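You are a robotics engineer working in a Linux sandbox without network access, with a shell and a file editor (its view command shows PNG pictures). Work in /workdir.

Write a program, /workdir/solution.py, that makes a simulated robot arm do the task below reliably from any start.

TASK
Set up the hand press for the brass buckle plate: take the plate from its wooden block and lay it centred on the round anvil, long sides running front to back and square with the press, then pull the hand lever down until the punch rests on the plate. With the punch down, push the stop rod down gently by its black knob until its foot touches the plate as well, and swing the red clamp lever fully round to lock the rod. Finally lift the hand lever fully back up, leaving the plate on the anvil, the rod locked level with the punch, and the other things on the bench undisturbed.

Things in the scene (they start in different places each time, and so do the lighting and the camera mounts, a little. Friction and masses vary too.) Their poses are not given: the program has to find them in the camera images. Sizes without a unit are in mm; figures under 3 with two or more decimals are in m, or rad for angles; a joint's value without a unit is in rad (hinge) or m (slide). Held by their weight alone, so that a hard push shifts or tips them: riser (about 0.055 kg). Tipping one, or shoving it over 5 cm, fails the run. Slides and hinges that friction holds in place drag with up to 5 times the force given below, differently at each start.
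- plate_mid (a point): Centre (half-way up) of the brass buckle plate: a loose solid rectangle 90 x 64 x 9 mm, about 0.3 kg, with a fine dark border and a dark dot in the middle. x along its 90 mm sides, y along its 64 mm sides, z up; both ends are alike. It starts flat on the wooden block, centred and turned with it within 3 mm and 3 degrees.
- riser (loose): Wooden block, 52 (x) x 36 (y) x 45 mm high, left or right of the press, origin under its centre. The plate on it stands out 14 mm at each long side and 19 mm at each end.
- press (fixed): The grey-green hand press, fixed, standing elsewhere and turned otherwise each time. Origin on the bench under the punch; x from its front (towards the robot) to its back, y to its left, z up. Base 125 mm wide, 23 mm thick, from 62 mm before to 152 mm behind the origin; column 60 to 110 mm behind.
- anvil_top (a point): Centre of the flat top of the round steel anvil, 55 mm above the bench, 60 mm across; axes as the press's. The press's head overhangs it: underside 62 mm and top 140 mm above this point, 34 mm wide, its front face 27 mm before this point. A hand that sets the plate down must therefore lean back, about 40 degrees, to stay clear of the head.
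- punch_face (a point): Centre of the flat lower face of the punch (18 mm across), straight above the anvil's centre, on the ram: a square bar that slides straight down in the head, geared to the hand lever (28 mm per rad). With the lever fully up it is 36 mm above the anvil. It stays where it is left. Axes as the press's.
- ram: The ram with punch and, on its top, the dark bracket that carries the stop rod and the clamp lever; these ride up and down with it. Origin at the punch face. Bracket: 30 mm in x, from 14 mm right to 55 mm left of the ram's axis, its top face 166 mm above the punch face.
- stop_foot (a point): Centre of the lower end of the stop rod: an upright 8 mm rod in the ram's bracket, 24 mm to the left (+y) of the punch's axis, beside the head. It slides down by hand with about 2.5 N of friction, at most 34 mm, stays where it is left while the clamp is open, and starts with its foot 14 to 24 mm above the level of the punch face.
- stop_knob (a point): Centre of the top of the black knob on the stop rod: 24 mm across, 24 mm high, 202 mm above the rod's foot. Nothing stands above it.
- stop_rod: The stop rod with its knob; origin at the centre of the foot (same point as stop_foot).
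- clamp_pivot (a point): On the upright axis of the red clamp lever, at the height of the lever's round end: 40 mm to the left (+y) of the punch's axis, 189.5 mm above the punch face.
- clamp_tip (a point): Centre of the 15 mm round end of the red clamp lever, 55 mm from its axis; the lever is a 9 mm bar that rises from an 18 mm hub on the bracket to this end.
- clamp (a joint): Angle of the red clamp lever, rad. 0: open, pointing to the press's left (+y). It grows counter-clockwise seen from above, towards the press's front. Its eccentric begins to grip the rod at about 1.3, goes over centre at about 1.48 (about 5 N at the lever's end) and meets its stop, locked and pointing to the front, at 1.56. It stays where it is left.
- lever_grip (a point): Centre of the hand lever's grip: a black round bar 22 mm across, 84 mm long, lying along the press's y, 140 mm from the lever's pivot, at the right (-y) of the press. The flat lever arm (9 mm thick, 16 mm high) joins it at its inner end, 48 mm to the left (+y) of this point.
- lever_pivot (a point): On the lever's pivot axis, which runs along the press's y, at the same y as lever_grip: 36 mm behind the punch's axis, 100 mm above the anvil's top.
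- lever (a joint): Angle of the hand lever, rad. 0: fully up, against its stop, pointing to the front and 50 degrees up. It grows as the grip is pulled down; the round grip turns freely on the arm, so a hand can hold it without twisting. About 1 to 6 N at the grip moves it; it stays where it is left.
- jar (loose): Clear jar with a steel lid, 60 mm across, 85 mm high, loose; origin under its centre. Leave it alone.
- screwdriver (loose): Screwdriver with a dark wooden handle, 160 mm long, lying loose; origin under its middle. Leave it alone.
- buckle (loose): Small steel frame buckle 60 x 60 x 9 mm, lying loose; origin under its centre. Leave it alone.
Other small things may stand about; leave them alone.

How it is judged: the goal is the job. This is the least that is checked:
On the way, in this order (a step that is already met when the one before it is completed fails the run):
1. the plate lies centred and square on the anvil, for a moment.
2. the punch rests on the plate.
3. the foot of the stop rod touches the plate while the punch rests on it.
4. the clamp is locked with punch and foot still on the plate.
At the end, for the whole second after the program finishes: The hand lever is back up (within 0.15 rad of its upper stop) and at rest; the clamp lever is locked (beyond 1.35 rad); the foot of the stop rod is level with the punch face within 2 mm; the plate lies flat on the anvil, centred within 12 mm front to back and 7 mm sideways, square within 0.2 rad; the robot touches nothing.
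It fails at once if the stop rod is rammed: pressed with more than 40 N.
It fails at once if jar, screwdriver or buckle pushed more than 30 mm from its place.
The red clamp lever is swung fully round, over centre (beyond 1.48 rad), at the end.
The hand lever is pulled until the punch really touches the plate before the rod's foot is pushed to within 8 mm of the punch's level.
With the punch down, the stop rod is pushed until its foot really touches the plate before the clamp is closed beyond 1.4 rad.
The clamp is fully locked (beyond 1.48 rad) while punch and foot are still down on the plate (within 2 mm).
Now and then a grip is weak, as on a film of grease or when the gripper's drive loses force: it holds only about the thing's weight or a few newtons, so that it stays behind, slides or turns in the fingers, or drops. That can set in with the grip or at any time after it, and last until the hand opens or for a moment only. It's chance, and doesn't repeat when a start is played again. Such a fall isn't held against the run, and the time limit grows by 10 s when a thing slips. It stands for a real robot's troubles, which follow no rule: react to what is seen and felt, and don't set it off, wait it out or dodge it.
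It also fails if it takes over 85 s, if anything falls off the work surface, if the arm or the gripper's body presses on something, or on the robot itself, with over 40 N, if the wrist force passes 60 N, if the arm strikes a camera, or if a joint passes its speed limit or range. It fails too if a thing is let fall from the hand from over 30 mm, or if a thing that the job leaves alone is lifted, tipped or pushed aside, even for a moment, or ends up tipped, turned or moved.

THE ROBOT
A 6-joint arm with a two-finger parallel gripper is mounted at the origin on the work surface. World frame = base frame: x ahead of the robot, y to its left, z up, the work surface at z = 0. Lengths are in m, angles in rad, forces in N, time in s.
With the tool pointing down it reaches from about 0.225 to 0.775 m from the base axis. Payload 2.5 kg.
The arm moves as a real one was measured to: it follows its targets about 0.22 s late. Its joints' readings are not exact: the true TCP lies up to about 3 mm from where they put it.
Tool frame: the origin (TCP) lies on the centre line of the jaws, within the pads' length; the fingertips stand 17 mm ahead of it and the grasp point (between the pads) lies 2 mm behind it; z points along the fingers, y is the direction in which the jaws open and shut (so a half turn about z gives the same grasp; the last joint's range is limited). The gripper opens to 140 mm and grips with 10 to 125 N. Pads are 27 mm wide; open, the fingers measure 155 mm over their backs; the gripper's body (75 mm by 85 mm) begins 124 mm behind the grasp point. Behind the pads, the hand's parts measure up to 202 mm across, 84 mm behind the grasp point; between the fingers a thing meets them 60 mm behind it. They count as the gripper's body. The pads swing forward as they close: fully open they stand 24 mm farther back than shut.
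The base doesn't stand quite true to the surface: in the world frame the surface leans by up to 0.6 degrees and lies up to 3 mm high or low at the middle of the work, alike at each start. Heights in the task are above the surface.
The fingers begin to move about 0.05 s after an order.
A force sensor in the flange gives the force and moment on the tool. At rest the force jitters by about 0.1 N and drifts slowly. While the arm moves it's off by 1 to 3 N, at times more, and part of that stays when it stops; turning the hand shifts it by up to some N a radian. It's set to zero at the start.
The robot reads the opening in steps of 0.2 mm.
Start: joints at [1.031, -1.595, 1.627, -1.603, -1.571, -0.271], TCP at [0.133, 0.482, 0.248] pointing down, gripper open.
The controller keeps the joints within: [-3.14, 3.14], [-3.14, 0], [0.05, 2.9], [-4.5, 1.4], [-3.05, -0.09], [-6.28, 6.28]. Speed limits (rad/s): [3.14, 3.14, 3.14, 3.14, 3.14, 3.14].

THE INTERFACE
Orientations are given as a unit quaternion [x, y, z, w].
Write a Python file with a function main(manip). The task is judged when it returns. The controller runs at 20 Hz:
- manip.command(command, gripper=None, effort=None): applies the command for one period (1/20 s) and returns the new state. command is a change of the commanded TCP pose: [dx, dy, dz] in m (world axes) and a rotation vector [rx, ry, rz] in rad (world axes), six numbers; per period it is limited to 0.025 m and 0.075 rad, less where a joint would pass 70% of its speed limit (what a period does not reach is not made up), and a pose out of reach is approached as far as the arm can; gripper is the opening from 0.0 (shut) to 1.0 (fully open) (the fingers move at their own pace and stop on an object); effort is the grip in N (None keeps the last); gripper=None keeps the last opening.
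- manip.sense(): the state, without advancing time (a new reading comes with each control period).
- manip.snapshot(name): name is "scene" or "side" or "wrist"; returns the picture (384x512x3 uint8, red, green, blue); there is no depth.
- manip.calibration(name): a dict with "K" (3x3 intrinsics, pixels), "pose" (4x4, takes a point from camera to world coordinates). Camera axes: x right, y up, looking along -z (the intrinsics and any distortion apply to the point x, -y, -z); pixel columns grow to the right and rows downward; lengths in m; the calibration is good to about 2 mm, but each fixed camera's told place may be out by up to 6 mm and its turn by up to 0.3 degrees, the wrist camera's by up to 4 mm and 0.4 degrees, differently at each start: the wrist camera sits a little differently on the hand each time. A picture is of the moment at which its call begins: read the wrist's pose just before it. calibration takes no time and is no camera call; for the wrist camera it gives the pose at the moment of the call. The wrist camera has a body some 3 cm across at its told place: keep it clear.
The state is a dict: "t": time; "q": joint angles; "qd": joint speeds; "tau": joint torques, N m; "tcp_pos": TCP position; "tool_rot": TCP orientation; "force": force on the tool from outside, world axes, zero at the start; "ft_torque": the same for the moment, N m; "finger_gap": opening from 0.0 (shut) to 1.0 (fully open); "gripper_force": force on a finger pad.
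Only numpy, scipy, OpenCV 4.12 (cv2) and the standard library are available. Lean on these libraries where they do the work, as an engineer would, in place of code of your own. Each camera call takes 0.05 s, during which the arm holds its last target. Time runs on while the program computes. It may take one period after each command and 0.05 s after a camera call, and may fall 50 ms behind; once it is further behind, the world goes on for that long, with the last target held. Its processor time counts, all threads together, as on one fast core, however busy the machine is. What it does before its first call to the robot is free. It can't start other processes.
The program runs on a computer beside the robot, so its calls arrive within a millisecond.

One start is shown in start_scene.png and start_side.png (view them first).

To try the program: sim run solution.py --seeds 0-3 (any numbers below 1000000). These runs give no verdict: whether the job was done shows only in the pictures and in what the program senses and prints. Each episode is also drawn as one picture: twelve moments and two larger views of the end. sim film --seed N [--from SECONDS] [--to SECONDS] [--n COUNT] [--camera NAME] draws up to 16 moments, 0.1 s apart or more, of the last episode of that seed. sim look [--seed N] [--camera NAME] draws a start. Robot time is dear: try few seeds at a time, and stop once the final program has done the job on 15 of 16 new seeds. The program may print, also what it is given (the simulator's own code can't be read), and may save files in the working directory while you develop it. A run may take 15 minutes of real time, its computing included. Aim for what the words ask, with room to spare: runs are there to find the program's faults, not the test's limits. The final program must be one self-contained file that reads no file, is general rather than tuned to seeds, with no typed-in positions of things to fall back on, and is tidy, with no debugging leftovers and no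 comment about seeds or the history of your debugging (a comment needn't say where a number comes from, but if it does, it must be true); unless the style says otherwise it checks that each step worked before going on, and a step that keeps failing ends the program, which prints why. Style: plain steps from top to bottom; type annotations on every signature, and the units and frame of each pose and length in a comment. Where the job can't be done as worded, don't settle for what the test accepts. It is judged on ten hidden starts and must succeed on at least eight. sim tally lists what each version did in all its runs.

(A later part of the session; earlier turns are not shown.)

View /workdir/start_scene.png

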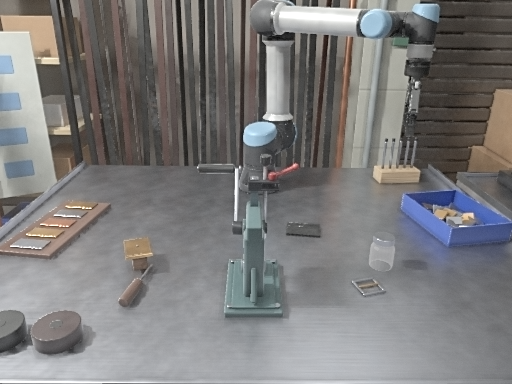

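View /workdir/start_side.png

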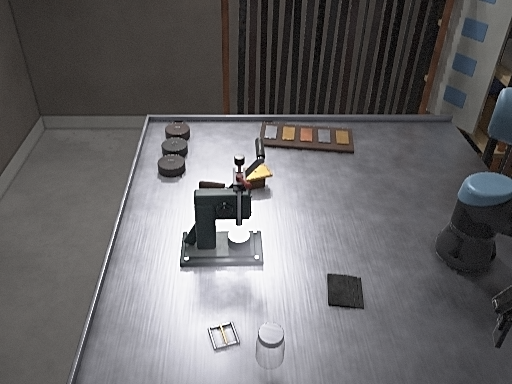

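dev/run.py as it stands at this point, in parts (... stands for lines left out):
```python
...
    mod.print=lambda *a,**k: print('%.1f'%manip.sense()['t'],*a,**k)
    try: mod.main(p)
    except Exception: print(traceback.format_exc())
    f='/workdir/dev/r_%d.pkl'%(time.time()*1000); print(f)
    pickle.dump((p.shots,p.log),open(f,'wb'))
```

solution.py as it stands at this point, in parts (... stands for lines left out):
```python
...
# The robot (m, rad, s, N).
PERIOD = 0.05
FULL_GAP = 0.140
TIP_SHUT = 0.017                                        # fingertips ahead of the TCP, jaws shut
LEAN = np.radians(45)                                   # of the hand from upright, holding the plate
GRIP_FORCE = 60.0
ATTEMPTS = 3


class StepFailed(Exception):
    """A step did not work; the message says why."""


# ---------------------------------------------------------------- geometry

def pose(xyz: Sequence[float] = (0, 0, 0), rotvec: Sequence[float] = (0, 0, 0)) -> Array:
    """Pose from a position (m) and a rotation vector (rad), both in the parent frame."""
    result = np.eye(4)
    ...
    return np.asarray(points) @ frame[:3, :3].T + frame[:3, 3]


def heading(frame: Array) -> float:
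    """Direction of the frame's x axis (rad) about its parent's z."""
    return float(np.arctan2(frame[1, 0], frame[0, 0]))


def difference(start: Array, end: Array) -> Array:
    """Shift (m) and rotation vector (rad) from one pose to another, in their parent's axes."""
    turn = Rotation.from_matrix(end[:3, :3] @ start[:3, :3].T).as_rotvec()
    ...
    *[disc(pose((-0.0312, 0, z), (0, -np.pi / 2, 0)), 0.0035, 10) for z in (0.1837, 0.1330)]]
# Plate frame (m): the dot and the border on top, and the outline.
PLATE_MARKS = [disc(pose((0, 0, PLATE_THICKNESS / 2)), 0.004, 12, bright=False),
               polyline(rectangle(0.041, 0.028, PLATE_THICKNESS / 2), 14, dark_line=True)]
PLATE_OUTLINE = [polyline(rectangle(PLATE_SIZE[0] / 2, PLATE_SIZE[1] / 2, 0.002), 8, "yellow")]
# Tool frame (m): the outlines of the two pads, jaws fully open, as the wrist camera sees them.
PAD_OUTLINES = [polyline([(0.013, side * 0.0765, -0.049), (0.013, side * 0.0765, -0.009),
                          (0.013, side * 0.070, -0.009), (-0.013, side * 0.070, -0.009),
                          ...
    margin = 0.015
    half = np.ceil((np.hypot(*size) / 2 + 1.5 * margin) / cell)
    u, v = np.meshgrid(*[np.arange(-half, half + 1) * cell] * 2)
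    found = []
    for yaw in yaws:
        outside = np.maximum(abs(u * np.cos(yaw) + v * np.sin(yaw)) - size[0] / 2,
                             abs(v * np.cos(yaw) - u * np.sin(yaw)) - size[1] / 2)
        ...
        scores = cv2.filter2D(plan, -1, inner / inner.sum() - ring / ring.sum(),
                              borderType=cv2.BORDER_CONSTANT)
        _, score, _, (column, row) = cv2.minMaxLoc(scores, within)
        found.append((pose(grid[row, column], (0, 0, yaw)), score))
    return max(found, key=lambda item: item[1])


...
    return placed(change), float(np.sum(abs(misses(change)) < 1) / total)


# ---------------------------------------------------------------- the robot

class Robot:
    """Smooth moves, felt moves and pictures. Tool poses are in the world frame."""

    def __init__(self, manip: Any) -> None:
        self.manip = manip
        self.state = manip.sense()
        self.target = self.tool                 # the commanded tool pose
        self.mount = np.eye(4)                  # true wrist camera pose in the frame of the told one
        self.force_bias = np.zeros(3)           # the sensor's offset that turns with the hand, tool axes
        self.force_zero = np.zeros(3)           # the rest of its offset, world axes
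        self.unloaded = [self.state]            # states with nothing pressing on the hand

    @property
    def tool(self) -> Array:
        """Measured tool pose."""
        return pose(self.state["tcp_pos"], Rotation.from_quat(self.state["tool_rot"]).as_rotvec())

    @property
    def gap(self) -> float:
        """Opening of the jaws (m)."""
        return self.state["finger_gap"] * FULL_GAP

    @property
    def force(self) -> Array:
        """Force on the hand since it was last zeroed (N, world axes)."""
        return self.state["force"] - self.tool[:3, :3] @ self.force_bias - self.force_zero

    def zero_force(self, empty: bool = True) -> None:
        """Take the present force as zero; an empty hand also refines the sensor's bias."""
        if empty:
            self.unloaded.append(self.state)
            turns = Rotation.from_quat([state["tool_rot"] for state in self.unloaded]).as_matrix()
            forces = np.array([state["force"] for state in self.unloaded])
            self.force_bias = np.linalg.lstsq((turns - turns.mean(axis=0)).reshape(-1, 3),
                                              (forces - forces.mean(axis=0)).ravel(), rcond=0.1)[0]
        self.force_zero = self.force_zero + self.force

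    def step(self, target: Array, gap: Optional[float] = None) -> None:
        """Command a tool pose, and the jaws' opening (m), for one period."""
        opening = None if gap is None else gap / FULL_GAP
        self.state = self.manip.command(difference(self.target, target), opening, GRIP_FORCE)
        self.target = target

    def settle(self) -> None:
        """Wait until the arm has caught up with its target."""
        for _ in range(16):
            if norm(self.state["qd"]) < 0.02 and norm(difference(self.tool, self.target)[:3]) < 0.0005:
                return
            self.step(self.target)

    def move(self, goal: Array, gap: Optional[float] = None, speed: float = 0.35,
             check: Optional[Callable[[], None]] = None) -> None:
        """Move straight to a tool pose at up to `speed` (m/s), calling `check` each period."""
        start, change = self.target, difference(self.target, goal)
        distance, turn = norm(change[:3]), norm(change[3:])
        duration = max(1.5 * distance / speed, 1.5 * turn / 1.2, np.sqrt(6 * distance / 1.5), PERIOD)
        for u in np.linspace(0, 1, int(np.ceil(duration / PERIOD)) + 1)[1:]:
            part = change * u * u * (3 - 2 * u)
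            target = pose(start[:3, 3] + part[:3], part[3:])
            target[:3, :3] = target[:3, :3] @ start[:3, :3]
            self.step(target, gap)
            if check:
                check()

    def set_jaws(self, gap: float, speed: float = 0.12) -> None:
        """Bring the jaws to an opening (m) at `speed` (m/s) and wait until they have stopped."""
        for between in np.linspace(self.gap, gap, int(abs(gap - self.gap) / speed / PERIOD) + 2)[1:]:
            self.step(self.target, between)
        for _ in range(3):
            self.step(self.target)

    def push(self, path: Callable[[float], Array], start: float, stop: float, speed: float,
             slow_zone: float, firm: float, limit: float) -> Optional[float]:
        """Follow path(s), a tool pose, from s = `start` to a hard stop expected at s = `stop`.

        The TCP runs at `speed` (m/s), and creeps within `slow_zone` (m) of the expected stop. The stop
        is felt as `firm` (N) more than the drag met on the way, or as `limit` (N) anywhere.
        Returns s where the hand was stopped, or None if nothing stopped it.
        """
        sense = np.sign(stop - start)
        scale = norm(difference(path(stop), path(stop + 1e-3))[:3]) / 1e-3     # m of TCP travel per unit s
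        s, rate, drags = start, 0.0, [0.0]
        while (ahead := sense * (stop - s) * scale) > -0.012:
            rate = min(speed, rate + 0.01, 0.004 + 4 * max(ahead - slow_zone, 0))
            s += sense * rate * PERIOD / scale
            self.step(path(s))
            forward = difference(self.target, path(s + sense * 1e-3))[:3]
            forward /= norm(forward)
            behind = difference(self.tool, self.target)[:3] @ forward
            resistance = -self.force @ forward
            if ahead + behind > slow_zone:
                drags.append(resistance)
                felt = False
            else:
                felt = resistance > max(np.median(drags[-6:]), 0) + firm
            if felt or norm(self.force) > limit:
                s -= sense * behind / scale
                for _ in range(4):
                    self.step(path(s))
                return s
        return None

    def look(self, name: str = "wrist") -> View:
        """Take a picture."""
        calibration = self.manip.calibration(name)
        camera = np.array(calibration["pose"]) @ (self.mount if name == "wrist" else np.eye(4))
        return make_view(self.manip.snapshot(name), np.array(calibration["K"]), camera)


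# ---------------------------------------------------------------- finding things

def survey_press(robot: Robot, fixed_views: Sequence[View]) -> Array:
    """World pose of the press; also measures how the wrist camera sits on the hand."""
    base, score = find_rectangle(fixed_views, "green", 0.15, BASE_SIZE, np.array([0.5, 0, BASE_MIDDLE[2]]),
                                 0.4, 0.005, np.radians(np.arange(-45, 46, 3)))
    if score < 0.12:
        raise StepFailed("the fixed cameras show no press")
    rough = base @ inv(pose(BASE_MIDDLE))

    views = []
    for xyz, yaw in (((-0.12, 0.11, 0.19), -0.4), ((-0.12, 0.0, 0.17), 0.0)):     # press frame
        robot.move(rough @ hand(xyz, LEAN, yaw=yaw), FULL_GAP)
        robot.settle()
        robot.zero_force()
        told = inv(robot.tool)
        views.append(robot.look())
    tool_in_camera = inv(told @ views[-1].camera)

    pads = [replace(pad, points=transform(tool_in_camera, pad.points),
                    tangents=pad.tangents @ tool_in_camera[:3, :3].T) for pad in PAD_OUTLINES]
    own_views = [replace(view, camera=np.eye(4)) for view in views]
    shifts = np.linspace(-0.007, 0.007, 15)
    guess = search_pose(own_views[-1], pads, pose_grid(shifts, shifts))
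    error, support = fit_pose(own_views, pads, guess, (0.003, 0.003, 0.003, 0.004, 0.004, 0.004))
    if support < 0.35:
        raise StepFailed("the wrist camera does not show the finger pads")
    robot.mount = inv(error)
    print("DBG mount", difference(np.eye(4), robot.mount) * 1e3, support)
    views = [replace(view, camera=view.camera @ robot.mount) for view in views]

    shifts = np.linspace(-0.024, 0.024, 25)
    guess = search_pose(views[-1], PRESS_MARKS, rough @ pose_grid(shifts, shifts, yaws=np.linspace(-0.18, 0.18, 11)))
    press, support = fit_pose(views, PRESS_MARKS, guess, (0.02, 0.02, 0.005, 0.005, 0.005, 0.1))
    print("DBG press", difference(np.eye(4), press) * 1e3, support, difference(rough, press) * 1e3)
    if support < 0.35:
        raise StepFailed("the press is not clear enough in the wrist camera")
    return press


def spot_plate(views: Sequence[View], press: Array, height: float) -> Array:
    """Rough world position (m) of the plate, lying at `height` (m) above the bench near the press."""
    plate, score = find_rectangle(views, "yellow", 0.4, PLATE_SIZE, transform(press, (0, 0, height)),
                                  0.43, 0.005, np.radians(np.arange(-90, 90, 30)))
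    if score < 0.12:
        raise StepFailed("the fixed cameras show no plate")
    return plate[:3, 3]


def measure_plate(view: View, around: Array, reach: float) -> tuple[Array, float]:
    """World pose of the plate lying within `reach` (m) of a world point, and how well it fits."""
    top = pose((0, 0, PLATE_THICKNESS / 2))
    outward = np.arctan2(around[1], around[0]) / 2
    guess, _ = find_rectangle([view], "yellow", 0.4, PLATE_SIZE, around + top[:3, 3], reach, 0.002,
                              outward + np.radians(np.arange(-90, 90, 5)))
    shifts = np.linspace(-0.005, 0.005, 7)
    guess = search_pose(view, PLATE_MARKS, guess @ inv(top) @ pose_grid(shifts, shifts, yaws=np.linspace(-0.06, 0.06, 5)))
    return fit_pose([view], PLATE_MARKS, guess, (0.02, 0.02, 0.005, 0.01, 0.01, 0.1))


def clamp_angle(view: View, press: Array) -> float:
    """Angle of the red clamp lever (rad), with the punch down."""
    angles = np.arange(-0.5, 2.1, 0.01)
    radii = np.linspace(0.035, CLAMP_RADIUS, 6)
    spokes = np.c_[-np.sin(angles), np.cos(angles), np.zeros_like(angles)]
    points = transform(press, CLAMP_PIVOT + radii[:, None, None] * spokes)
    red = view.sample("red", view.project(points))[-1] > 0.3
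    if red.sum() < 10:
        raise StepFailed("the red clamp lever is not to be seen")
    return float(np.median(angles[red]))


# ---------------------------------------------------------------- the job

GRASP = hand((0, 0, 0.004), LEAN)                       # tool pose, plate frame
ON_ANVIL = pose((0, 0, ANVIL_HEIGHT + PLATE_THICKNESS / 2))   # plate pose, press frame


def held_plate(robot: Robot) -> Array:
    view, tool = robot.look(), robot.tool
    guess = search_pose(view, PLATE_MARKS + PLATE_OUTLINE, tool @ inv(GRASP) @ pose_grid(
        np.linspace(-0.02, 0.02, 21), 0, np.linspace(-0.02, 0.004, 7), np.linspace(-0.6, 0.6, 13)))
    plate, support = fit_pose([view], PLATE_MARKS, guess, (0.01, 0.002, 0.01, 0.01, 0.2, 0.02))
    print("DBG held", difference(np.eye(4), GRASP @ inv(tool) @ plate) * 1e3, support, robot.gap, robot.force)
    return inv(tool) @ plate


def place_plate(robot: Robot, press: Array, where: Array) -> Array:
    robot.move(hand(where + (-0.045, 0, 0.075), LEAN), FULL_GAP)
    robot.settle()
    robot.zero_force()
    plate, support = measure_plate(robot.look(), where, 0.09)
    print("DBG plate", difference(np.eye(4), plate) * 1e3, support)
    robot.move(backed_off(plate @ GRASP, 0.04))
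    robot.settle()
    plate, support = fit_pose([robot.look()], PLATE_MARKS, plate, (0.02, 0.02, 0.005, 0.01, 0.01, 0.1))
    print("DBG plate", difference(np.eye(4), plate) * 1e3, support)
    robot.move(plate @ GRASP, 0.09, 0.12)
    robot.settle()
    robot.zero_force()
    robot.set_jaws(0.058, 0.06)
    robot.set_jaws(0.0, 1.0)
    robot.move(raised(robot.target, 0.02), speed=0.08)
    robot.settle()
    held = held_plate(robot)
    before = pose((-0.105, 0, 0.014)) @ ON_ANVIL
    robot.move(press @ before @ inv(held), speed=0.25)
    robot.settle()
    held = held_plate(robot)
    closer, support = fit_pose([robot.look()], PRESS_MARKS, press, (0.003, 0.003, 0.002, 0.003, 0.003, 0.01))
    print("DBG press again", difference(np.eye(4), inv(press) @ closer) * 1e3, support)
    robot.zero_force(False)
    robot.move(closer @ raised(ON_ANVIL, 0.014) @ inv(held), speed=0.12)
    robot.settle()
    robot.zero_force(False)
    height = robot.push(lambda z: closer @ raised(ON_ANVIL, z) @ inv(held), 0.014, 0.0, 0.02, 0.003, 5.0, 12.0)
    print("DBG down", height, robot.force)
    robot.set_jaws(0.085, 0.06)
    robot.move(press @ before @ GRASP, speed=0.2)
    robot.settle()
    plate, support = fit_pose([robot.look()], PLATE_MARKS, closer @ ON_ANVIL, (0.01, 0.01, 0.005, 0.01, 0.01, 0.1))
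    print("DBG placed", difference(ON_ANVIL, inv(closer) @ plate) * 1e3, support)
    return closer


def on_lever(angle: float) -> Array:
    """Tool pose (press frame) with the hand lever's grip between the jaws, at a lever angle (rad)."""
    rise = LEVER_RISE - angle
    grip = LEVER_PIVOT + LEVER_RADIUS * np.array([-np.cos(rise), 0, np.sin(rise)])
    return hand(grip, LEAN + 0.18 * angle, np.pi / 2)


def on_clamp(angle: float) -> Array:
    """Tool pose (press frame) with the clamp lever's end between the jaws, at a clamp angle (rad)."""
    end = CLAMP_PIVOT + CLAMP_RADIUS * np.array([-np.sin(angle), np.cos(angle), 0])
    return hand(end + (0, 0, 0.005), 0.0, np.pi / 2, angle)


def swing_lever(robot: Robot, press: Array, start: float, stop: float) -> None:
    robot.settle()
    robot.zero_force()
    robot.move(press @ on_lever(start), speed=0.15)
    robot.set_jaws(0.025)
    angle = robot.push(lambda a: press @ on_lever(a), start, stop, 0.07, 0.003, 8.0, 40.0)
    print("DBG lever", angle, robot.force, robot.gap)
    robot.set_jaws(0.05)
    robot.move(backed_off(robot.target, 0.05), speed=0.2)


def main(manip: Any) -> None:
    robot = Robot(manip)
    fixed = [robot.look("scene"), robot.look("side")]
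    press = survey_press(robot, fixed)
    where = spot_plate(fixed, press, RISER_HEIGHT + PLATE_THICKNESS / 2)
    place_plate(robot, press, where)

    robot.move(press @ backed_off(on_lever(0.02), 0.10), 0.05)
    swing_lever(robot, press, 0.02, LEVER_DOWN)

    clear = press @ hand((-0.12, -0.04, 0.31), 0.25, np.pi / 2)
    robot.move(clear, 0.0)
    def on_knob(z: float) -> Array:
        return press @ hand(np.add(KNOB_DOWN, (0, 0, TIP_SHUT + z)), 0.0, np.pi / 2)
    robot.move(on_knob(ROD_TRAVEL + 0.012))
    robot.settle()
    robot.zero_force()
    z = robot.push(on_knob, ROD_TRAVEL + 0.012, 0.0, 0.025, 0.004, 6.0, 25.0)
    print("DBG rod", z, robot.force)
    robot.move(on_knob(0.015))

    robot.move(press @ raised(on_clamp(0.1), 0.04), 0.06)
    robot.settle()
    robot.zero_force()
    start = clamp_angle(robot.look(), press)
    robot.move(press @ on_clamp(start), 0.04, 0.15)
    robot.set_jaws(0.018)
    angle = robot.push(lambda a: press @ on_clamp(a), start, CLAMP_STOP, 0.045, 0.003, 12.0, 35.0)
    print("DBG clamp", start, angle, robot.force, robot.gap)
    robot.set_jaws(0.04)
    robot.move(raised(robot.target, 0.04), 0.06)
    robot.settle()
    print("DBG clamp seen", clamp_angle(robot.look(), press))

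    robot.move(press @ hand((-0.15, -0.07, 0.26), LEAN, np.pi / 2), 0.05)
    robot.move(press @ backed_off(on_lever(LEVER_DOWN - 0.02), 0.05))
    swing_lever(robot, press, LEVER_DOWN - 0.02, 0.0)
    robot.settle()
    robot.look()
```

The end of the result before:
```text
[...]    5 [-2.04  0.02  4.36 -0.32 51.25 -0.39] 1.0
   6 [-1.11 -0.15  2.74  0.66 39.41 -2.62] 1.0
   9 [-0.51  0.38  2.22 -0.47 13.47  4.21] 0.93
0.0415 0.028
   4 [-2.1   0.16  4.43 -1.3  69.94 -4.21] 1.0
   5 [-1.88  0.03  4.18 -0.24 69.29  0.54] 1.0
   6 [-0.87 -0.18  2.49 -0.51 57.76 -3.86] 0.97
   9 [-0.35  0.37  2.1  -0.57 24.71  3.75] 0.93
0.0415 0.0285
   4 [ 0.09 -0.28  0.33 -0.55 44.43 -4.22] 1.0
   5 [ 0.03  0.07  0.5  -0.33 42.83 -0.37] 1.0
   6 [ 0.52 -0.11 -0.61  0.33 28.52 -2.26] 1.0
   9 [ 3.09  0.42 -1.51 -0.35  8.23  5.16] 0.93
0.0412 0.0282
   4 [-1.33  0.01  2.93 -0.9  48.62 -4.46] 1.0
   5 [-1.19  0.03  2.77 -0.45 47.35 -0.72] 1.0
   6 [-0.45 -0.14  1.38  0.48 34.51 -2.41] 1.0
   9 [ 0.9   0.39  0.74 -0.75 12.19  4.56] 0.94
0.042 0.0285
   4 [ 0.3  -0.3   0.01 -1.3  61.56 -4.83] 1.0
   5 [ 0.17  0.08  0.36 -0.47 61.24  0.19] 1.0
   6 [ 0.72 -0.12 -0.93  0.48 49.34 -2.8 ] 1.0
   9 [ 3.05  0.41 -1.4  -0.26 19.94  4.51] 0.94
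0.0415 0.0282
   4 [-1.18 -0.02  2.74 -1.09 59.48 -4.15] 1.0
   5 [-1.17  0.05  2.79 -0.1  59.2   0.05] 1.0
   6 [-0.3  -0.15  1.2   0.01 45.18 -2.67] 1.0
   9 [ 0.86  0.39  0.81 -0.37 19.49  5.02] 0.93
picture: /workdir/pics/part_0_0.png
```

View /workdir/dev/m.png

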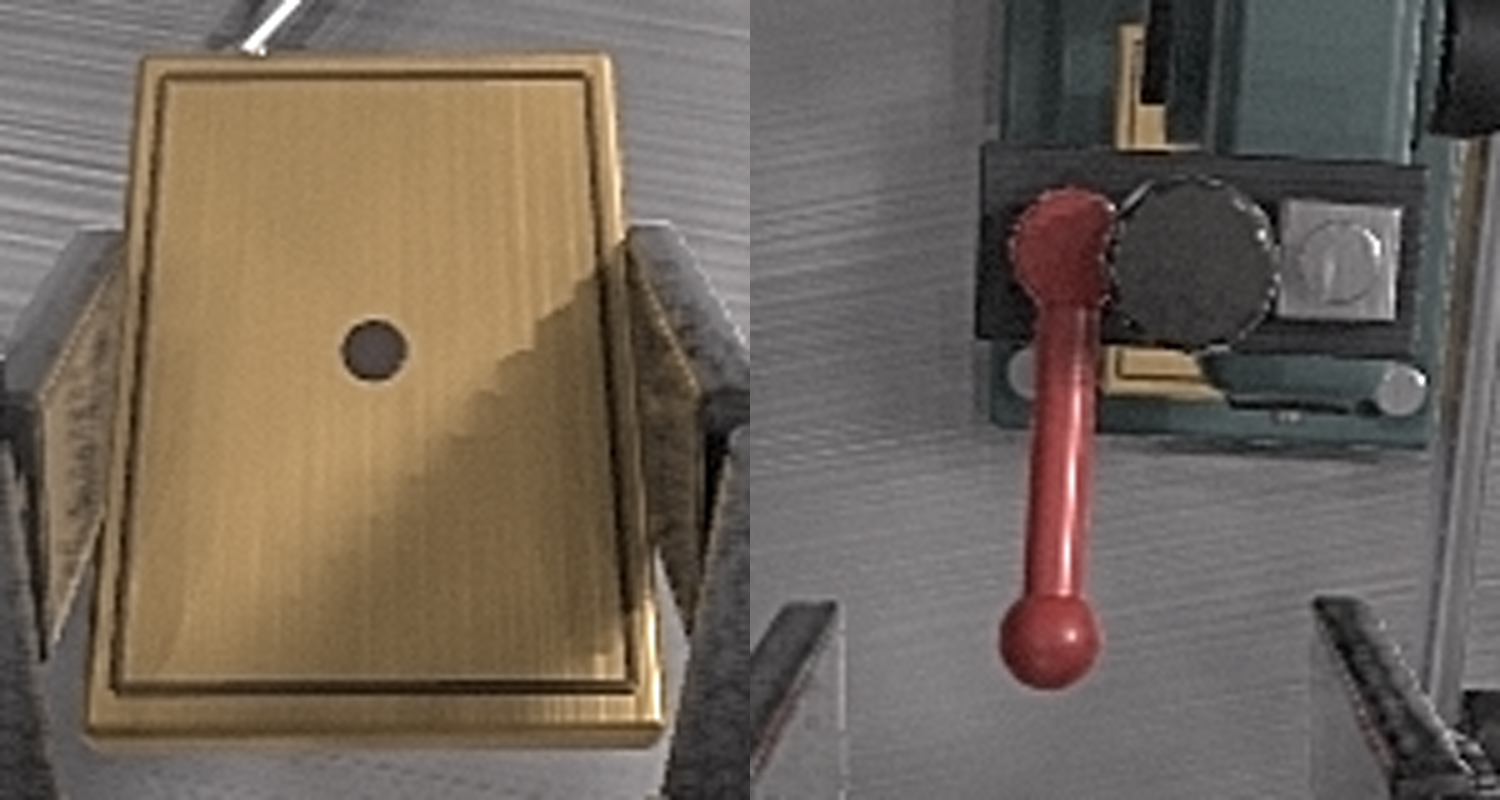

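```bash
cd /workdir; python3 - <<'E'
s=open('solution.py').read()
s=s.replace("rectangle(0.041, 0.028, PLATE","rectangle(0.0402, 0.0283, PLATE")
s=s.replace("""        found.append((pose(grid[row, column], (0, 0, yaw)), score))
    return max(found, key=lambda item: item[1])""","""        if score > best_score:
            best, best_score = pose(grid[row, column], (0, 0, yaw)), score
    return best, best_score""").replace("    found = []\n    for yaw in yaws:","    best, best_score = pose(around), -np.inf\n    for yaw in yaws:")
s=s.replace('''    """A step did not work; the message says why."""
''','''    """A step did not work; the message says why."""


class PlateUpset(Exception):
    """The plate slipped, fell or met something, and has to be found and taken anew."""
''')
s=s.replace('''ATTEMPTS = 3
''','''ATTEMPTS = 3
''')
s=s.replace("TIP_SHUT = 0.017 ","TIP_SHUT = 0.017 ")
s=s[:s.index("# ---------------------------------------------------------------- the robot")]
s+='''# ---------------------------------------------------------------- the robot

class Robot:
    """Smooth moves, felt moves and pictures. Tool poses are in the world frame."""

    def __init__(self, manip: Any) -> None:
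        self.manip = manip
        self.state = manip.sense()
        self.target = self.tool         # the commanded tool pose
        self.mount = np.eye(4)          # true pose of the wrist camera in the frame of its told pose
        self.force_bias = np.zeros(3)   # the part of the sensor's offset that turns with the hand (N, tool axes)
        self.force_zero = np.zeros(3)   # the rest of its offset (N, world axes)
        self.unloaded = [self.state]    # states with nothing pressing on the hand

    @property
    def tool(self) -> Array:
        """Measured tool pose."""
        return pose(self.state["tcp_pos"], Rotation.from_quat(self.state["tool_rot"]).as_rotvec())

    @property
    def gap(self) -> float:
        """Opening of the jaws (m)."""
        return self.state["finger_gap"] * FULL_GAP

    @property
    def force(self) -> Array:
        """Force on the hand since it was last zeroed (N, world axes)."""
        return self.state["force"] - self.tool[:3, :3] @ self.force_bias - self.force_zero

    def step(self, target: Array, gap: Optional[float] = None) -> None:
        """Command a tool pose, and the jaws' opening (m), for one period."""
        opening = None if gap is None else gap / FULL_GAP
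        self.state = self.manip.command(difference(self.target, target), opening, GRIP_FORCE)
        self.target = target

    def move(self, goal: Array, gap: Optional[float] = None, speed: float = 0.32,
             check: Optional[Callable[["Robot"], None]] = None) -> None:
        """Move straight to a tool pose at up to `speed` (m/s), calling `check` after each period."""
        start, change = self.target, difference(self.target, goal)
        distance, turn = norm(change[:3]), norm(change[3:])
        duration = max(1.5 * distance / speed, 1.5 * turn / TURN_SPEED, np.sqrt(6 * distance / ACCELERATION), PERIOD)
        for u in np.linspace(0, 1, int(np.ceil(duration / PERIOD)) + 1)[1:]:
            part = change * u * u * (3 - 2 * u)
            target = pose(start[:3, 3] + part[:3], part[3:])
            target[:3, :3] = target[:3, :3] @ start[:3, :3]
            self.step(target, gap)
            if check:
                check(self)

    def wait(self) -> None:
        """Hold the target until the arm is at rest."""
        for waited in range(20):
            self.step(self.target)
            if waited >= 3 and norm(self.state["qd"]) < 0.02:
                return

    def settle(self, empty: bool = True) -> None:
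        """Come to rest on the target, touching nothing, and take the force there as zero.

        With an `empty` hand the reading also refines the sensor's bias.
        """
        goal = self.target
        for _ in range(ATTEMPTS):
            self.wait()
            error = difference(self.tool, goal)
            if norm(error[:3]) < 0.0012 and norm(error[3:]) < 0.008:
                break
            self.target = self.tool     # the controller has cut a command short: make up for it
            self.move(goal, speed=0.1)
        else:
            raise StepFailed("the arm does not reach its target")
        if empty:
            self.unloaded.append(self.state)
            turns = Rotation.from_quat([state["tool_rot"] for state in self.unloaded]).as_matrix()
            forces = np.array([state["force"] for state in self.unloaded])
            self.force_bias = np.linalg.lstsq((turns - turns.mean(axis=0)).reshape(-1, 3),
                                              (forces - forces.mean(axis=0)).ravel(), rcond=0.1)[0]
        self.force_zero = self.force_zero + self.force

    def set_jaws(self, gap: float, speed: float = 0.12) -> None:
        """Bring the jaws to an opening (m) at `speed` (m/s) and wait until they have stopped."""
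        for between in np.linspace(self.gap, gap, int(abs(gap - self.gap) / speed / PERIOD) + 2)[1:]:
            self.step(self.target, between)
        for _ in range(3):
            self.step(self.target)

    def push(self, frame: Array, path: Callable[[float], Array], start: float, stop: float,
             speed: float, firm: float, limit: float) -> tuple[float, bool]:
        """Follow path(s), a tool pose in `frame`, from s = `start` to a hard stop expected at s = `stop`.

        The TCP runs at `speed` (m/s) and creeps near the stop, which is felt as `firm` (N) more than
        the drag met on the way. It gives up at `limit` (N) or when the jaws give way.
        Returns the s that the hand reached and whether it felt the stop there.
        """
        sense = np.sign(stop - start)
        scale = norm(difference(path(stop), path(stop + 1e-3))[:3]) / 1e-3      # m of travel per unit of s
        s, rate, gap, drags = start, 0.0, self.gap, [0.0]
        while True:
            ahead = sense * (stop - s) * scale                                  # m from the target to the stop
            rate = min(speed, rate + 0.01, CREEP_SPEED + 4 * max(ahead - CREEP_ZONE, 0))
            s += sense * rate * PERIOD / scale
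            self.step(frame @ path(s))
            forward = difference(self.target, frame @ path(s + sense * 1e-3))[:3]
            forward /= norm(forward)
            lag = difference(self.tool, self.target)[:3] @ forward              # m from the hand to the target
            resistance = -self.force @ forward
            near = ahead + lag < CREEP_ZONE
            if not near:
                drags.append(resistance)
            overloaded = norm(self.force) > limit
            felt = near and (overloaded or resistance > max(np.median(drags[-6:]), 0) + firm)
            if felt or overloaded or abs(self.gap - gap) > 0.005 or ahead + lag < -OVERRUN:
                break
        s -= sense * lag / scale
        for _ in range(4):
            self.step(frame @ path(s))
        return s, bool(felt)

    def look(self, name: str = "wrist") -> View:
        """Take a picture."""
        calibration = self.manip.calibration(name)
        camera = np.array(calibration["pose"]) @ (self.mount if name == "wrist" else np.eye(4))
        return make_view(self.manip.snapshot(name), np.array(calibration["K"]), camera)


# ---------------------------------------------------------------- step 1: find the press

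def measure_mount(views: Sequence[View], tool: Array) -> tuple[Array, float]:
    """True pose of the wrist camera in the frame of its told pose, from the open pads, and the fit's share.

    `tool` is the world pose of the tool in the last view.
    """
    in_camera = inv(views[-1].camera) @ tool
    pads = [replace(pad, points=transform(in_camera, pad.points), tangents=pad.tangents @ in_camera[:3, :3].T)
            for pad in PAD_OUTLINES]
    views = [replace(view, camera=np.eye(4)) for view in views]
    shifts = np.linspace(-0.007, 0.007, 15)
    guess = search_pose(views[-1], pads, pose_grid(shifts, shifts))
    error, share = fit_pose(views, pads, guess, (0.003, 0.003, 0.003, 0.004, 0.004, 0.004))
    return inv(error), share


def find_press(robot: Robot, fixed_views: Sequence[View]) -> Array:
    """World pose of the press: roughly from the fixed cameras, then closely from the wrist."""
    base, score = find_rectangle(fixed_views, "green", 0.15, BASE_SIZE, np.array([MID_REACH, 0, BASE_MIDDLE[2]]),
                                 0.4, 0.005, np.radians(np.arange(-45, 46, 3)))
    if score < 0.1:
        raise StepFailed("the fixed cameras show no press")
    rough = base @ inv(pose(BASE_MIDDLE))

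    shifts, turns = np.linspace(-0.024, 0.024, 25), np.linspace(-0.18, 0.18, 11)
    candidates = rough @ pose_grid(shifts, shifts, yaws=turns)
    told_views = []
    for side, height in ((0.11, 0.19), (0.0, 0.17), (-0.05, 0.14), (0.05, 0.13)):   # TCP, press frame (m)
        robot.move(rough @ hand((-0.12, side, height), LEAN, yaw=-3.5 * side), FULL_GAP)
        robot.settle()
        told_views = [*told_views[-1:], robot.look()]
        if len(told_views) < 2:
            continue
        mount, pads_share = measure_mount(told_views, robot.tool)
        views = [replace(view, camera=view.camera @ mount) for view in told_views]
        guess = search_pose(views[-1], PRESS_MARKS, candidates)
        press, share = fit_pose(views, PRESS_MARKS, guess, (0.02, 0.02, 0.005, 0.005, 0.005, 0.1))
        if pads_share > 0.45 and share > 0.5:
            robot.mount = mount
            return press
    raise StepFailed("the wrist camera shows the press or the finger pads too poorly")


# ---------------------------------------------------------------- step 2: lay the plate on the anvil

ON_ANVIL = pose((0, 0, ANVIL_HEIGHT + PLATE_THICKNESS / 2))     # plate pose, press frame
BEFORE_ANVIL = pose((-0.112, 0, 0)) @ ON_ANVIL                  # the same, clear of the press
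DEEP_GRASP = hand((0, 0, 0.004), LEAN)          # tool pose, plate frame: the pads reach below the plate
SHALLOW_GRASP = hand((0, 0, 0.016), LEAN)       # the same, with the pads just above its underside
LYING_HEIGHTS = (RISER_HEIGHT + PLATE_THICKNESS / 2, PLATE_THICKNESS / 2)   # plate centre: block, bench (m)


def at_press(press: Array, point: Array) -> bool:
    """Whether a world point (m) is so near the press that the hand has to come at it from the front."""
    x, y, _ = transform(inv(press), point)
    return x > -0.09 and abs(y) < 0.08


def spot_plate(fixed_views: Sequence[View], press: Array, heights: Sequence[float]) -> Array:
    """Rough world position (m) of the plate, lying near the press at one of the heights (m)."""
    poses, scores = zip(*[find_rectangle(fixed_views, "yellow", 0.4, PLATE_SIZE, transform(press, (0, 0, height)),
                                         0.42, 0.005, np.radians(np.arange(-90, 90, 30))) for height in heights])
    if max(scores) < 0.1:
        raise StepFailed("the fixed cameras show no plate")
    return poses[int(np.argmax(scores))][:3, 3]


def measure_plate(view: View, around: Array) -> tuple[Array, float]:
    """World pose of the plate lying flat near a world point (m), at its height, and the fit's share."""
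    top = pose((0, 0, PLATE_THICKNESS / 2))
    outward = np.arctan2(around[1], around[0]) / 2
    face, _ = find_rectangle([view], "yellow", 0.4, PLATE_SIZE, around + top[:3, 3], 0.12, 0.003,
                             outward + np.radians(np.arange(-90, 90, 6)))
    shifts = np.linspace(-0.012, 0.012, 13)
    candidates = face @ inv(top) @ pose_grid(shifts, shifts[3:-3], (-0.005, 0, 0.005, 0.01), 0, np.linspace(-0.08, 0.08, 5))
    return fit_pose([view], PLATE_MARKS, search_pose(view, PLATE_MARKS, candidates), LYING_SPREAD)


def find_plate(robot: Robot, press: Array, where: Array) -> Array:
    """World pose of the plate, which was last known to be near the world point `where` (m)."""
    for attempt in range(ATTEMPTS):
        if at_press(press, where):
            robot.move(press @ raised(BEFORE_ANVIL, 0.014 + 0.025 * attempt) @ DEEP_GRASP, 0.09, 0.2)
        else:
            above = (where[0] - 0.03, where[1], transform(press, (0, 0, 0.14))[2])
            robot.move(hand(above, (0.6, 0.75, 0.45)[attempt]), FULL_GAP)
        robot.settle()
        view = robot.look()
        for height in LYING_HEIGHTS:
            plate, share = measure_plate(view, np.r_[where[:2], press[2, 3] + height])
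            if share > 0.65:
                return plate
        if attempt == 0:
            where = spot_plate([robot.look("scene"), robot.look("side")], press, LYING_HEIGHTS)
    raise StepFailed("the plate is not to be seen lying flat")


def check_clear(robot: Robot) -> None:
    """Stop if the hand runs into something."""
    if norm(robot.force) > 12:
        robot.move(robot.tool)
        raise PlateUpset("the hand or the plate met something")


def check_carried(robot: Robot) -> None:
    """Stop if the plate leaves the jaws or runs into something."""
    if abs(robot.gap - PLATE_SIZE[1]) > 0.008:
        raise PlateUpset("the plate is not in the jaws")
    check_clear(robot)


def clearance(grasp: Array) -> float:
    """Lift (m) that takes both plate and pads clear of a support, for a tool pose in the plate frame."""
    return 0.004 + max(SHALLOW_GRASP[2, 3] - 0.002 - grasp[2, 3], 0.001)


def lay_down(robot: Robot, rest: Array, grasp: Array) -> None:
    """Bring the plate, held at `grasp` (tool pose, plate frame), to its world pose `rest` and let go."""
    def lifted(height: float) -> Array:
        return raised(grasp, height)

    robot.move(rest @ lifted(clearance(grasp)), speed=0.14, check=check_carried)
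    robot.settle(empty=False)
    robot.push(rest, lifted, clearance(grasp), 0.0, 0.03, 5.0, 15.0)


def inspect_grasp(robot: Robot, view: View, grasp: Array, origin: Array) -> Array:
    """The grasp (tool pose, plate frame) as seen. A plate that has slid goes back to `origin` (world)."""
    check_carried(robot)
    candidates = robot.tool @ inv(grasp) @ pose_grid(np.linspace(-0.02, 0.02, 17), 0, np.linspace(-0.018, 0.006, 7),
                                                     np.linspace(-0.9, 0.9, 19))
    guess = search_pose(view, PLATE_MARKS + PLATE_OUTLINE, candidates)
    plate, share = fit_pose([view], PLATE_MARKS, guess, (0.01, 0.002, 0.01, 0.01, 0.2, 0.02))
    seen = inv(plate) @ robot.tool
    slide = difference(grasp, seen)
    if share > 0.55 and norm(slide[:3]) < 0.005 and norm(slide[3:]) < 0.08:
        return seen
    if share > 0.55:
        lean = np.arctan2(seen[0, 2], -seen[2, 2])
        grasp = pose(rotvec=(0, lean - np.clip(lean, 0.2, 1.0), 0)) @ seen      # as level as the wrist allows
    robot.move(raised(origin, 0.025) @ grasp, speed=0.25, check=check_carried)
    lay_down(robot, origin, grasp)
    raise PlateUpset("the plate moved in the jaws")


def pick_up(robot: Robot, press: Array, plate: Array) -> tuple[Array, Array]:
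    """Lift the plate from its world pose. Returns that pose, refined, and the grasp (tool pose, plate frame)."""
    under_head = at_press(press, plate[:3, 3])
    on_block = not under_head and (inv(press) @ plate)[2, 3] > RISER_HEIGHT - 0.01
    grasp = DEEP_GRASP if on_block else SHALLOW_GRASP
    robot.move(plate @ pose((-0.10, 0, 0.003) if under_head else (0, 0, 0.04)) @ grasp, 0.09)
    robot.settle()
    closer, share = fit_pose([robot.look()], PLATE_MARKS, plate, LYING_SPREAD)
    if share > 0.65:
        plate = closer

    robot.move(plate @ grasp, 0.082, 0.1, check_clear)
    robot.wait()
    robot.set_jaws(PLATE_SIZE[1] - 0.006, 0.06)
    robot.set_jaws(0.0, 1.0)
    lift = (press @ ON_ANVIL)[2, 3] + clearance(grasp) - plate[2, 3]
    robot.move(raised(robot.target, lift), speed=0.08)
    robot.settle(empty=False)
    check_carried(robot)
    if not under_head:
        inspect_grasp(robot, robot.look(), grasp, plate)
    return plate, grasp


def carry_to_anvil(robot: Robot, press: Array, origin: Array, grasp: Array) -> Array:
    """Set the plate, taken from `origin` (world), on the anvil. Returns the press's world pose, refined."""
    robot.move(press @ raised(BEFORE_ANVIL, clearance(grasp)) @ grasp, speed=0.25, check=check_carried)
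    robot.settle(empty=False)
    view = robot.look()
    grasp = inspect_grasp(robot, view, grasp, origin)
    closer, share = fit_pose([view], PRESS_MARKS, press, (0.003, 0.003, 0.002, 0.003, 0.003, 0.01))
    if share > 0.45:
        press = closer
    lay_down(robot, press @ ON_ANVIL, grasp)
    return press


def load_plate(robot: Robot, press: Array, where: Array) -> Array:
    """Take the plate from near `where` (world, m) until it is seen centred on the anvil.

    Returns the press's world pose, refined.
    """
    plate = find_plate(robot, press, where)
    for _ in range(ATTEMPTS + 1):
        try:
            origin, grasp = pick_up(robot, press, plate)
            press = carry_to_anvil(robot, press, origin, grasp)
        except PlateUpset as upset:
            print(f"Taking the plate anew: {upset}.")
        robot.set_jaws(0.085, 0.08)
        plate = find_plate(robot, press, robot.tool[:3, 3])
        error = abs(difference(ON_ANVIL, inv(press) @ plate))
        if (error < (0.006, 0.0035, 0.006, 0.1, 0.1, 0.07)).all():      # m and rad, press axes
            return press
    raise StepFailed("the plate could not be laid centred on the anvil")


# ---------------------------------------------------------------- steps 3 to 6: work the press

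def on_lever(angle: float) -> Array:
    """Tool pose (press frame) with the hand lever's grip between the jaws, at a lever angle (rad)."""
    rise = LEVER_RISE - angle
    grip = LEVER_PIVOT + LEVER_RADIUS * np.array([-np.cos(rise), 0, np.sin(rise)])
    return hand(grip, LEAN + 0.18 * angle, np.pi / 2)


def on_knob(height: float) -> Array:
    """Tool pose (press frame) with the shut fingertips on the knob, the foot `height` (m) above the plate."""
    return hand(np.add(KNOB_DOWN, (0, 0, TIP_SHUT + height)), 0.0, np.pi / 2)


def on_clamp(angle: float) -> Array:
    """Tool pose (press frame) with the clamp lever's end between the jaws, at a clamp angle (rad)."""
    end = CLAMP_PIVOT + CLAMP_RADIUS * np.array([-np.sin(angle), np.cos(angle), 0])
    return hand(end + (0, 0, 0.005), 0.0, np.pi / 2, angle)


def swing_lever(robot: Robot, press: Array, start: float, stop: float) -> None:
    """Swing the hand lever from one angle (rad) to the stop expected at another, and leave it.

    The jaws keep 3 mm of play, so that the grip rolls on a pad and the arm never fights the hinge.
    """
    sense = np.sign(stop - start)
    angle = start + 0.02 * sense
    robot.move(press @ backed_off(on_lever(angle), 0.04), 0.06)
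    robot.settle()
    for _ in range(ATTEMPTS):
        robot.move(press @ on_lever(angle), speed=0.15)
        robot.set_jaws(0.025)
        angle, felt = robot.push(press, on_lever, angle, stop, 0.08, 8.0, 45.0)
        robot.set_jaws(0.05)
        if felt:
            robot.move(backed_off(robot.target, 0.05), speed=0.2)
            return
        angle -= 0.1 * sense
    raise StepFailed(f"the hand lever met no stop near {stop:.2f} rad")


def pull_lever(robot: Robot, press: Array) -> None:
    """Bring the punch down on the plate."""
    robot.move(press @ backed_off(on_lever(0.0), 0.10), 0.05)
    swing_lever(robot, press, 0.0, LEVER_DOWN)


def push_rod(robot: Robot, press: Array) -> None:
    """Push the stop rod down until its foot is felt on the plate."""
    start = ROD_TRAVEL + 0.01
    robot.move(press @ hand((-0.12, -0.04, 0.31), 0.25, np.pi / 2), 0.0)        # clear of the levers
    for _ in range(ATTEMPTS):
        robot.move(press @ on_knob(start))
        robot.settle()
        _, felt = robot.push(press, on_knob, start, 0.0, 0.025, 6.0, 22.0)
        if felt:
            robot.move(press @ on_knob(0.015))
            return
    raise StepFailed("the stop rod's foot was not felt on the plate")


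def see_clamp(robot: Robot, press: Array, expected: float) -> float:
    """Angle of the clamp lever (rad), seen from above the `expected` one, with the punch down."""
    robot.move(press @ raised(on_clamp(expected), 0.035), 0.06)
    robot.settle()
    view = robot.look()
    angles = np.arange(-0.5, 2.1, 0.005)
    ends = CLAMP_PIVOT + CLAMP_RADIUS * np.c_[-np.sin(angles), np.cos(angles), np.zeros_like(angles)]
    red = view.sample("red", view.project(transform(press, ends))[None])[0]
    if red.max() < 0.2:
        raise StepFailed("the red clamp lever is not to be seen")
    covered = angles[red > red.max() / 2]
    return float(covered[0] + covered[-1]) / 2


def lock_clamp(robot: Robot, press: Array) -> None:
    """Swing the clamp lever round until its stop is felt and the lever is seen there."""
    angle = see_clamp(robot, press, 0.2)
    for attempt in range(ATTEMPTS):
        angle = min(angle, CLAMP_STOP - 0.1)
        robot.move(press @ raised(on_clamp(angle), 0.025), 0.04)
        robot.move(press @ on_clamp(angle), speed=0.15)
        robot.set_jaws(0.018)
        reached, felt = robot.push(press, on_clamp, angle, CLAMP_STOP, 0.05, 12.0 + 8.0 * attempt, 45.0)
        robot.set_jaws(0.035)
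        angle = see_clamp(robot, press, reached)
        if felt and angle > CLAMP_STOP - 0.05:
            return
    raise StepFailed("the clamp lever does not go round to its stop")


def lift_lever(robot: Robot, press: Array) -> None:
    """Bring the hand lever back to its upper stop and come to rest clear of it."""
    robot.move(press @ hand((-0.15, -0.07, 0.26), LEAN, np.pi / 2), 0.05)       # clear of the levers
    swing_lever(robot, press, LEVER_DOWN, 0.0)
    robot.settle()


def main(manip: Any) -> None:
    """Do the job, or print why it had to stop."""
    robot = Robot(manip)
    try:
        fixed_views = [robot.look("scene"), robot.look("side")]
        press = find_press(robot, fixed_views)
        press = load_plate(robot, press, spot_plate(fixed_views, press, LYING_HEIGHTS[:1]))
        pull_lever(robot, press)
        push_rod(robot, press)
        lock_clamp(robot, press)
        lift_lever(robot, press)
    except StepFailed as failure:
        print(f"Stopped: {failure}.")
    else:
        print("The press is set up.")
'''
s=s.replace('''GRIP_FORCE = 60.0
''','''GRIP_FORCE = 60.0
MID_REACH = 0.5                                         # middle of the arm's range, from the base axis
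TURN_SPEED = 1.1
ACCELERATION = 1.5
CREEP_SPEED = 0.007                                     # of the TCP, feeling for a stop
CREEP_ZONE = 0.007                                      # how much earlier than expected a stop may come
OVERRUN = 0.012                                         # and how much later
''')
s=s.replace('''# Tool frame (m): the outlines of the two pads''','''LYING_SPREAD = (0.02, 0.02, 0.01, 0.01, 0.01, 0.1)     # uncertainty of a lying plate's pose (m, rad)
# Tool frame (m): the outlines of the two pads''')
a=s.index("def heading("); b=s.index("def difference(")
s=s[:a]+s[b:]
open('solution.py','w').write(s)
E
cat > dev/run.py <<'E'
import numpy as np, pickle, time, sys, types, traceback, os, json
mod=types.ModuleType('sol'); sys.modules['sol']=mod
exec(compile(open('/workdir/solution.py').read(),'solution.py','exec'),mod.__dict__)
CFG=json.load(open('/workdir/dev/cfg.json'))
def stack():
    f=sys._getframe(2); n=[]
    while f: n.append(f.f_code.co_name); f=f.f_back
    return n
class Proxy:
    def __init__(s,m): s.m=m; s.log=[]; s.shots=[]; s.robot=None; s.n=0; s.g=1.; s.k=0
    def sense(s): return s.m.sense()
    def calibration(s,n): return s.m.calibration(n)
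    def snapshot(s,n):
        c=s.m.calibration(n); st=s.m.sense(); im=s.m.snapshot(n); s.shots.append((n,c,im,st,s.robot.mount,stack()[:3])); return im
    def command(s,c,g=None,e=None):
        names=stack()
        if g is not None: s.g=g
        if CFG.get('drop') and CFG['drop'][0] in names:
            s.n+=1
            if CFG['drop'][1]<=s.n<CFG['drop'][1]+CFG['drop'][2]: g=CFG['drop'][3]/140
            if s.n==CFG['drop'][1]+CFG['drop'][2]: g=s.g
        st=s.m.command(c,g,e); r=s.robot
        s.log.append((st,np.array(c),g,r.force_bias.copy(),r.force_zero.copy(),names[1])); return st
def main(manip):
    np.set_printoptions(precision=1,suppress=True,linewidth=200)
    p=Proxy(manip); init=mod.Robot.__init__; S=mod; info={}
    def i2(self,m): init(self,m); p.robot=self
    S.Robot.__init__=i2
    out=[]
    def say(*a): print('%.1f'%manip.sense()['t'],*a)
    S.print=say
    d=lambda T:S.difference(np.eye(4),T)*1e3
    fp=S.fit_pose
    def fit(v,c,g,sp):
        T,q=fp(v,c,g,sp); who=sys._getframe(1).f_code.co_name
        info.setdefault('fits',[]).append((who,len(p.shots)-1,T,q))
        show=T
        if who=='inspect_grasp': show=sys._getframe(1).f_locals['grasp']@np.linalg.inv(p.robot.tool)@T
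        if who=='carry_to_anvil': show=np.linalg.inv(info['press'])@T
        if who in('find_press','carry_to_anvil'): info['press']=T
        if who=='measure_plate' and S.at_press(info['press'],T[:3,3]): show=np.linalg.inv(info['press']@S.ON_ANVIL)@T; who='ANVIL'
        say(who,d(show),round(q,2)); return T,q
    S.fit_pose=fit
    pu=S.Robot.push
    def push(self,fr,path,a,b,*r):
        i=len(p.log); s,f=pu(self,fr,path,a,b,*r)
        F=[np.linalg.norm(l[0]['force']-S.Rotation.from_quat(l[0]['tool_rot']).apply(l[3])-l[4]) for l in p.log[i:]]
        sc={'on_lever':140,'on_clamp':55}.get(path.__name__,1000)
        say('push',path.__name__,'past %.1f mm'%((s-b)*np.sign(b-a)*sc),f,'drag %.1f peak %.1f'%(np.median(F),max(F))); return s,f
    S.Robot.push=push
    sc=S.see_clamp
    def see(*a): r=sc(*a); say('clamp %.3f'%r); return r
    S.see_clamp=see
    try:
        S.main(p)
        if CFG.get('probe'):
            r=p.robot; P=info['press']
            r.move(P@S.hand((-.12,-.04,.37),.25,np.pi/2),0.); r.move(P@S.on_knob(.045)); r.settle(); r.push(P,S.on_knob,.045,.027,.02,20.,26.); r.move(P@S.on_knob(.05)); r.settle()
    except Exception: print(traceback.format_exc())
    q=np.array([l[0]['q'] for l in p.log]); qd=np.abs([l[0]['qd'] for l in p.log]); i=qd.max(1).argmax()
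    f='/workdir/dev/r_%d.pkl'%(time.time()*1000); print(f,'elbow max %.2f'%q[:,2].max(),'qd max %.2f at %.1f'%(qd.max(),p.log[i][0]['t']))
    pickle.dump((p.shots,p.log,info),open(f,'wb'))
E
sed -i 's/sh,log=pickle.load(open(sys.argv\[1\],.rb.))/sh,log=pickle.load(open(sys.argv[1],"rb"))[:2]/' dev/lg.py; mkdir dev/old; mv dev/r_*.pkl dev/old
echo '{"probe":1}' > dev/cfg.json; sim run dev/run.py --seeds 1-4
```

```text
seed 1: ran (57.56 s, 0.21 s of it while the program computed)
  peaks (forces smoothed over 0.04 s; joint_speed as a share of its limit): {'wrist_N': 15.46, 'joint_speed': 0.5}
  printed:
    4.4 measure_mount [-2.4 -0.3  0.1 -0.4  0.9  4.6] 0.9
    4.5 find_press [616.2  55.    0.6  -2.6  -1.3 201.9] 0.85
    6.7 measure_plate [ 517.7 -330.2   52.5   -0.8   -1.5  -94.2] 1.0
    7.9 pick_up [ 517.9 -330.3   52.6   -2.5   -0.7  -95.1] 1.0
    10.6 inspect_grasp [ 0.7  0.  -3.2 -2.3  1.1  0.1] 1.0
    13.2 inspect_grasp [ 0.7  0.  -3.2 -2.2  1.   0.1] 1.0
    13.2 carry_to_anvil [ 0.2  0.   0.1 -0.1 -0.2  0.6] 0.75
    16.5 push lifted past -0.4 mm True drag 0.6 peak 8.8
    18.4 ANVIL [ 0.7 -0.2  0.2 -0.3  2.  -0.3] 0.97
    26.3 push on_lever past 1.3 mm True drag 1.7 peak 12.8
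    31.8 push on_knob past -3.1 mm True drag 1.6 peak 14.0
    33.0 clamp 0.213
    37.8 push on_clamp past 3.3 mm True drag 2.6 peak 16.2
    39.0 clamp 1.550
    48.0 push on_lever past 5.4 mm True drag 6.3 peak 15.6
    49.4 The press is set up.
    55.4 push on_knob past 12.6 mm False drag 2.4 peak 7.2
    /workdir/dev/r_1799218321341.pkl elbow max 2.69 qd max 1.58 at 3.5
seed 2: ran (57.83 s, 0.23 s of it while the program computed)
  peaks (forces smoothed over 0.04 s; joint_speed as a share of its limit): {'wrist_N': 15.48, 'joint_speed': 0.53}
  printed:
    4.7 measure_mount [ 1.  -1.1 -1.1 -0.1  0.  -2.5] 0.81
    4.8 find_press [ 602.1  -24.6    1.4   -8.4   -1.3 -178.6] 0.82
    6.7 measure_plate [ 494.9 -304.9   52.8   -0.6   -0.8 -260.4] 1.0
    8.0 pick_up [ 495.  -304.9   52.8   -1.5   -1.8 -259.6] 1.0
    10.8 inspect_grasp [ 0.6 -0.  -0.6 -0.9  4.6 -0.3] 1.0
    13.1 inspect_grasp [ 0.6 -0.  -0.6 -0.6  2.8 -1.8] 1.0
    13.1 carry_to_anvil [ 0.2  0.4  0.5 -0.4 -1.5  2.1] 0.75
    16.5 push lifted past 0.1 mm True drag 0.9 peak 9.5
    18.3 ANVIL [ 0.8 -0.  -0.8  7.5  6.3  2. ] 1.0
    26.3 push on_lever past 1.8 mm True drag 1.8 peak 13.4
    31.9 push on_knob past -2.3 mm True drag 1.5 peak 13.2
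    33.1 clamp 0.185
    38.0 push on_clamp past 4.2 mm True drag 1.8 peak 15.7
    39.2 clamp 1.570
    48.3 push on_lever past 5.3 mm True drag 5.8 peak 14.8
    49.6 The press is set up.
    55.7 push on_knob past 12.7 mm False drag 1.6 peak 6.7
    /workdir/dev/r_1799218313375.pkl elbow max 2.81 qd max 1.67 at 7.2
seed 3: ran (57.23 s, 0.18 s of it while the program computed)
  peaks (forces smoothed over 0.04 s; joint_speed as a share of its limit): {'wrist_N': 16.79, 'joint_speed': 0.53}
  printed:
    4.6 measure_mount [ 0.3  1.4  1.8 -1.3  1.5  3.3] 0.81
    4.7 find_press [593.  -31.5   1.   -5.1  -1.9  39.8] 0.79
    6.6 measure_plate [ 532.  -324.8   52.3   -0.4   -0.3 -253.8] 1.0
    7.8 pick_up [ 532.1 -325.    52.5   -0.8   -1.7 -255.4] 1.0
    10.6 inspect_grasp [ 0.4  0.1 -0.3 -0.5  1.3 -0.5] 1.0
    12.8 inspect_grasp [ 0.4  0.  -0.3 -0.   1.3 -1.8] 1.0
    12.8 carry_to_anvil [-0.1 -0.2  0.7  0.4 -1.5  0.4] 0.8
    16.1 push lifted past -0.4 mm True drag 0.6 peak 8.8
    18.0 ANVIL [ 0.4 -0.1  0.2  3.  -0.9  3.3] 0.91
    25.9 push on_lever past 1.3 mm True drag 1.5 peak 13.1
    31.4 push on_knob past -2.6 mm True drag 2.0 peak 13.2
    32.7 clamp 0.175
    37.5 push on_clamp past 3.2 mm True drag 3.3 peak 17.7
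    38.7 clamp 1.548
    47.6 push on_lever past 5.4 mm True drag 6.2 peak 15.4
    49.0 The press is set up.
    55.1 push on_knob past 12.7 mm False drag 1.5 peak 7.1
    /workdir/dev/r_1799218315717.pkl elbow max 2.76 qd max 1.67 at 7.1
seed 4: ran (58.11 s, 0.21 s of it while the program computed)
  peaks (forces smoothed over 0.04 s; joint_speed as a share of its limit): {'wrist_N': 16.16, 'joint_speed': 0.63}
  printed:
    4.8 measure_mount [ 0.4  3.2 -2.5 -0.9  1.6  4.6] 0.77
    4.9 find_press [ 639.7    1.4    0.4   -7.7   -0.4 -181. ] 0.81
    6.9 measure_plate [ 543.9 -307.    52.    -0.5   -0.3 -174.8] 1.0
    8.1 pick_up [ 544.1 -307.1   52.    -1.1   -0.1 -174.8] 1.0
    10.9 inspect_grasp [ 0.4 -0.  -0.3 -0.6  4.1 -1. ] 1.0
    13.4 inspect_grasp [ 0.6 -0.  -0.5 -0.4 -0.  -2.7] 1.0
    13.4 carry_to_anvil [ 0.6  0.4  0.3 -0.5 -1.2 -0.9] 0.8
    16.7 push lifted past -0.4 mm True drag 0.6 peak 8.0
    18.5 ANVIL [ 0.4  0.2 -0.   6.3  0.9  4.3] 0.93
    26.6 push on_lever past 1.8 mm True drag 1.5 peak 12.8
    32.1 push on_knob past -3.1 mm True drag 2.4 peak 13.1
    33.3 clamp 0.215
    38.3 push on_clamp past 4.4 mm True drag 3.5 peak 16.6
    39.5 clamp 1.575
    48.5 push on_lever past 5.2 mm True drag 6.4 peak 15.5
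    49.9 The press is set up.
    55.9 push on_knob past 12.6 mm False drag 1.8 peak 7.1
    /workdir/dev/r_1799218316825.pkl elbow max 2.75 qd max 1.97 at 28.1
seed 1 drawn, picture: /workdir/pics/film_22_1.png
seed 2 drawn, picture: /workdir/pics/film_22_2.png
seed 3 drawn, picture: /workdir/pics/film_22_3.png
seed 4 drawn, picture: /workdir/pics/film_22_4.png
4 run
```

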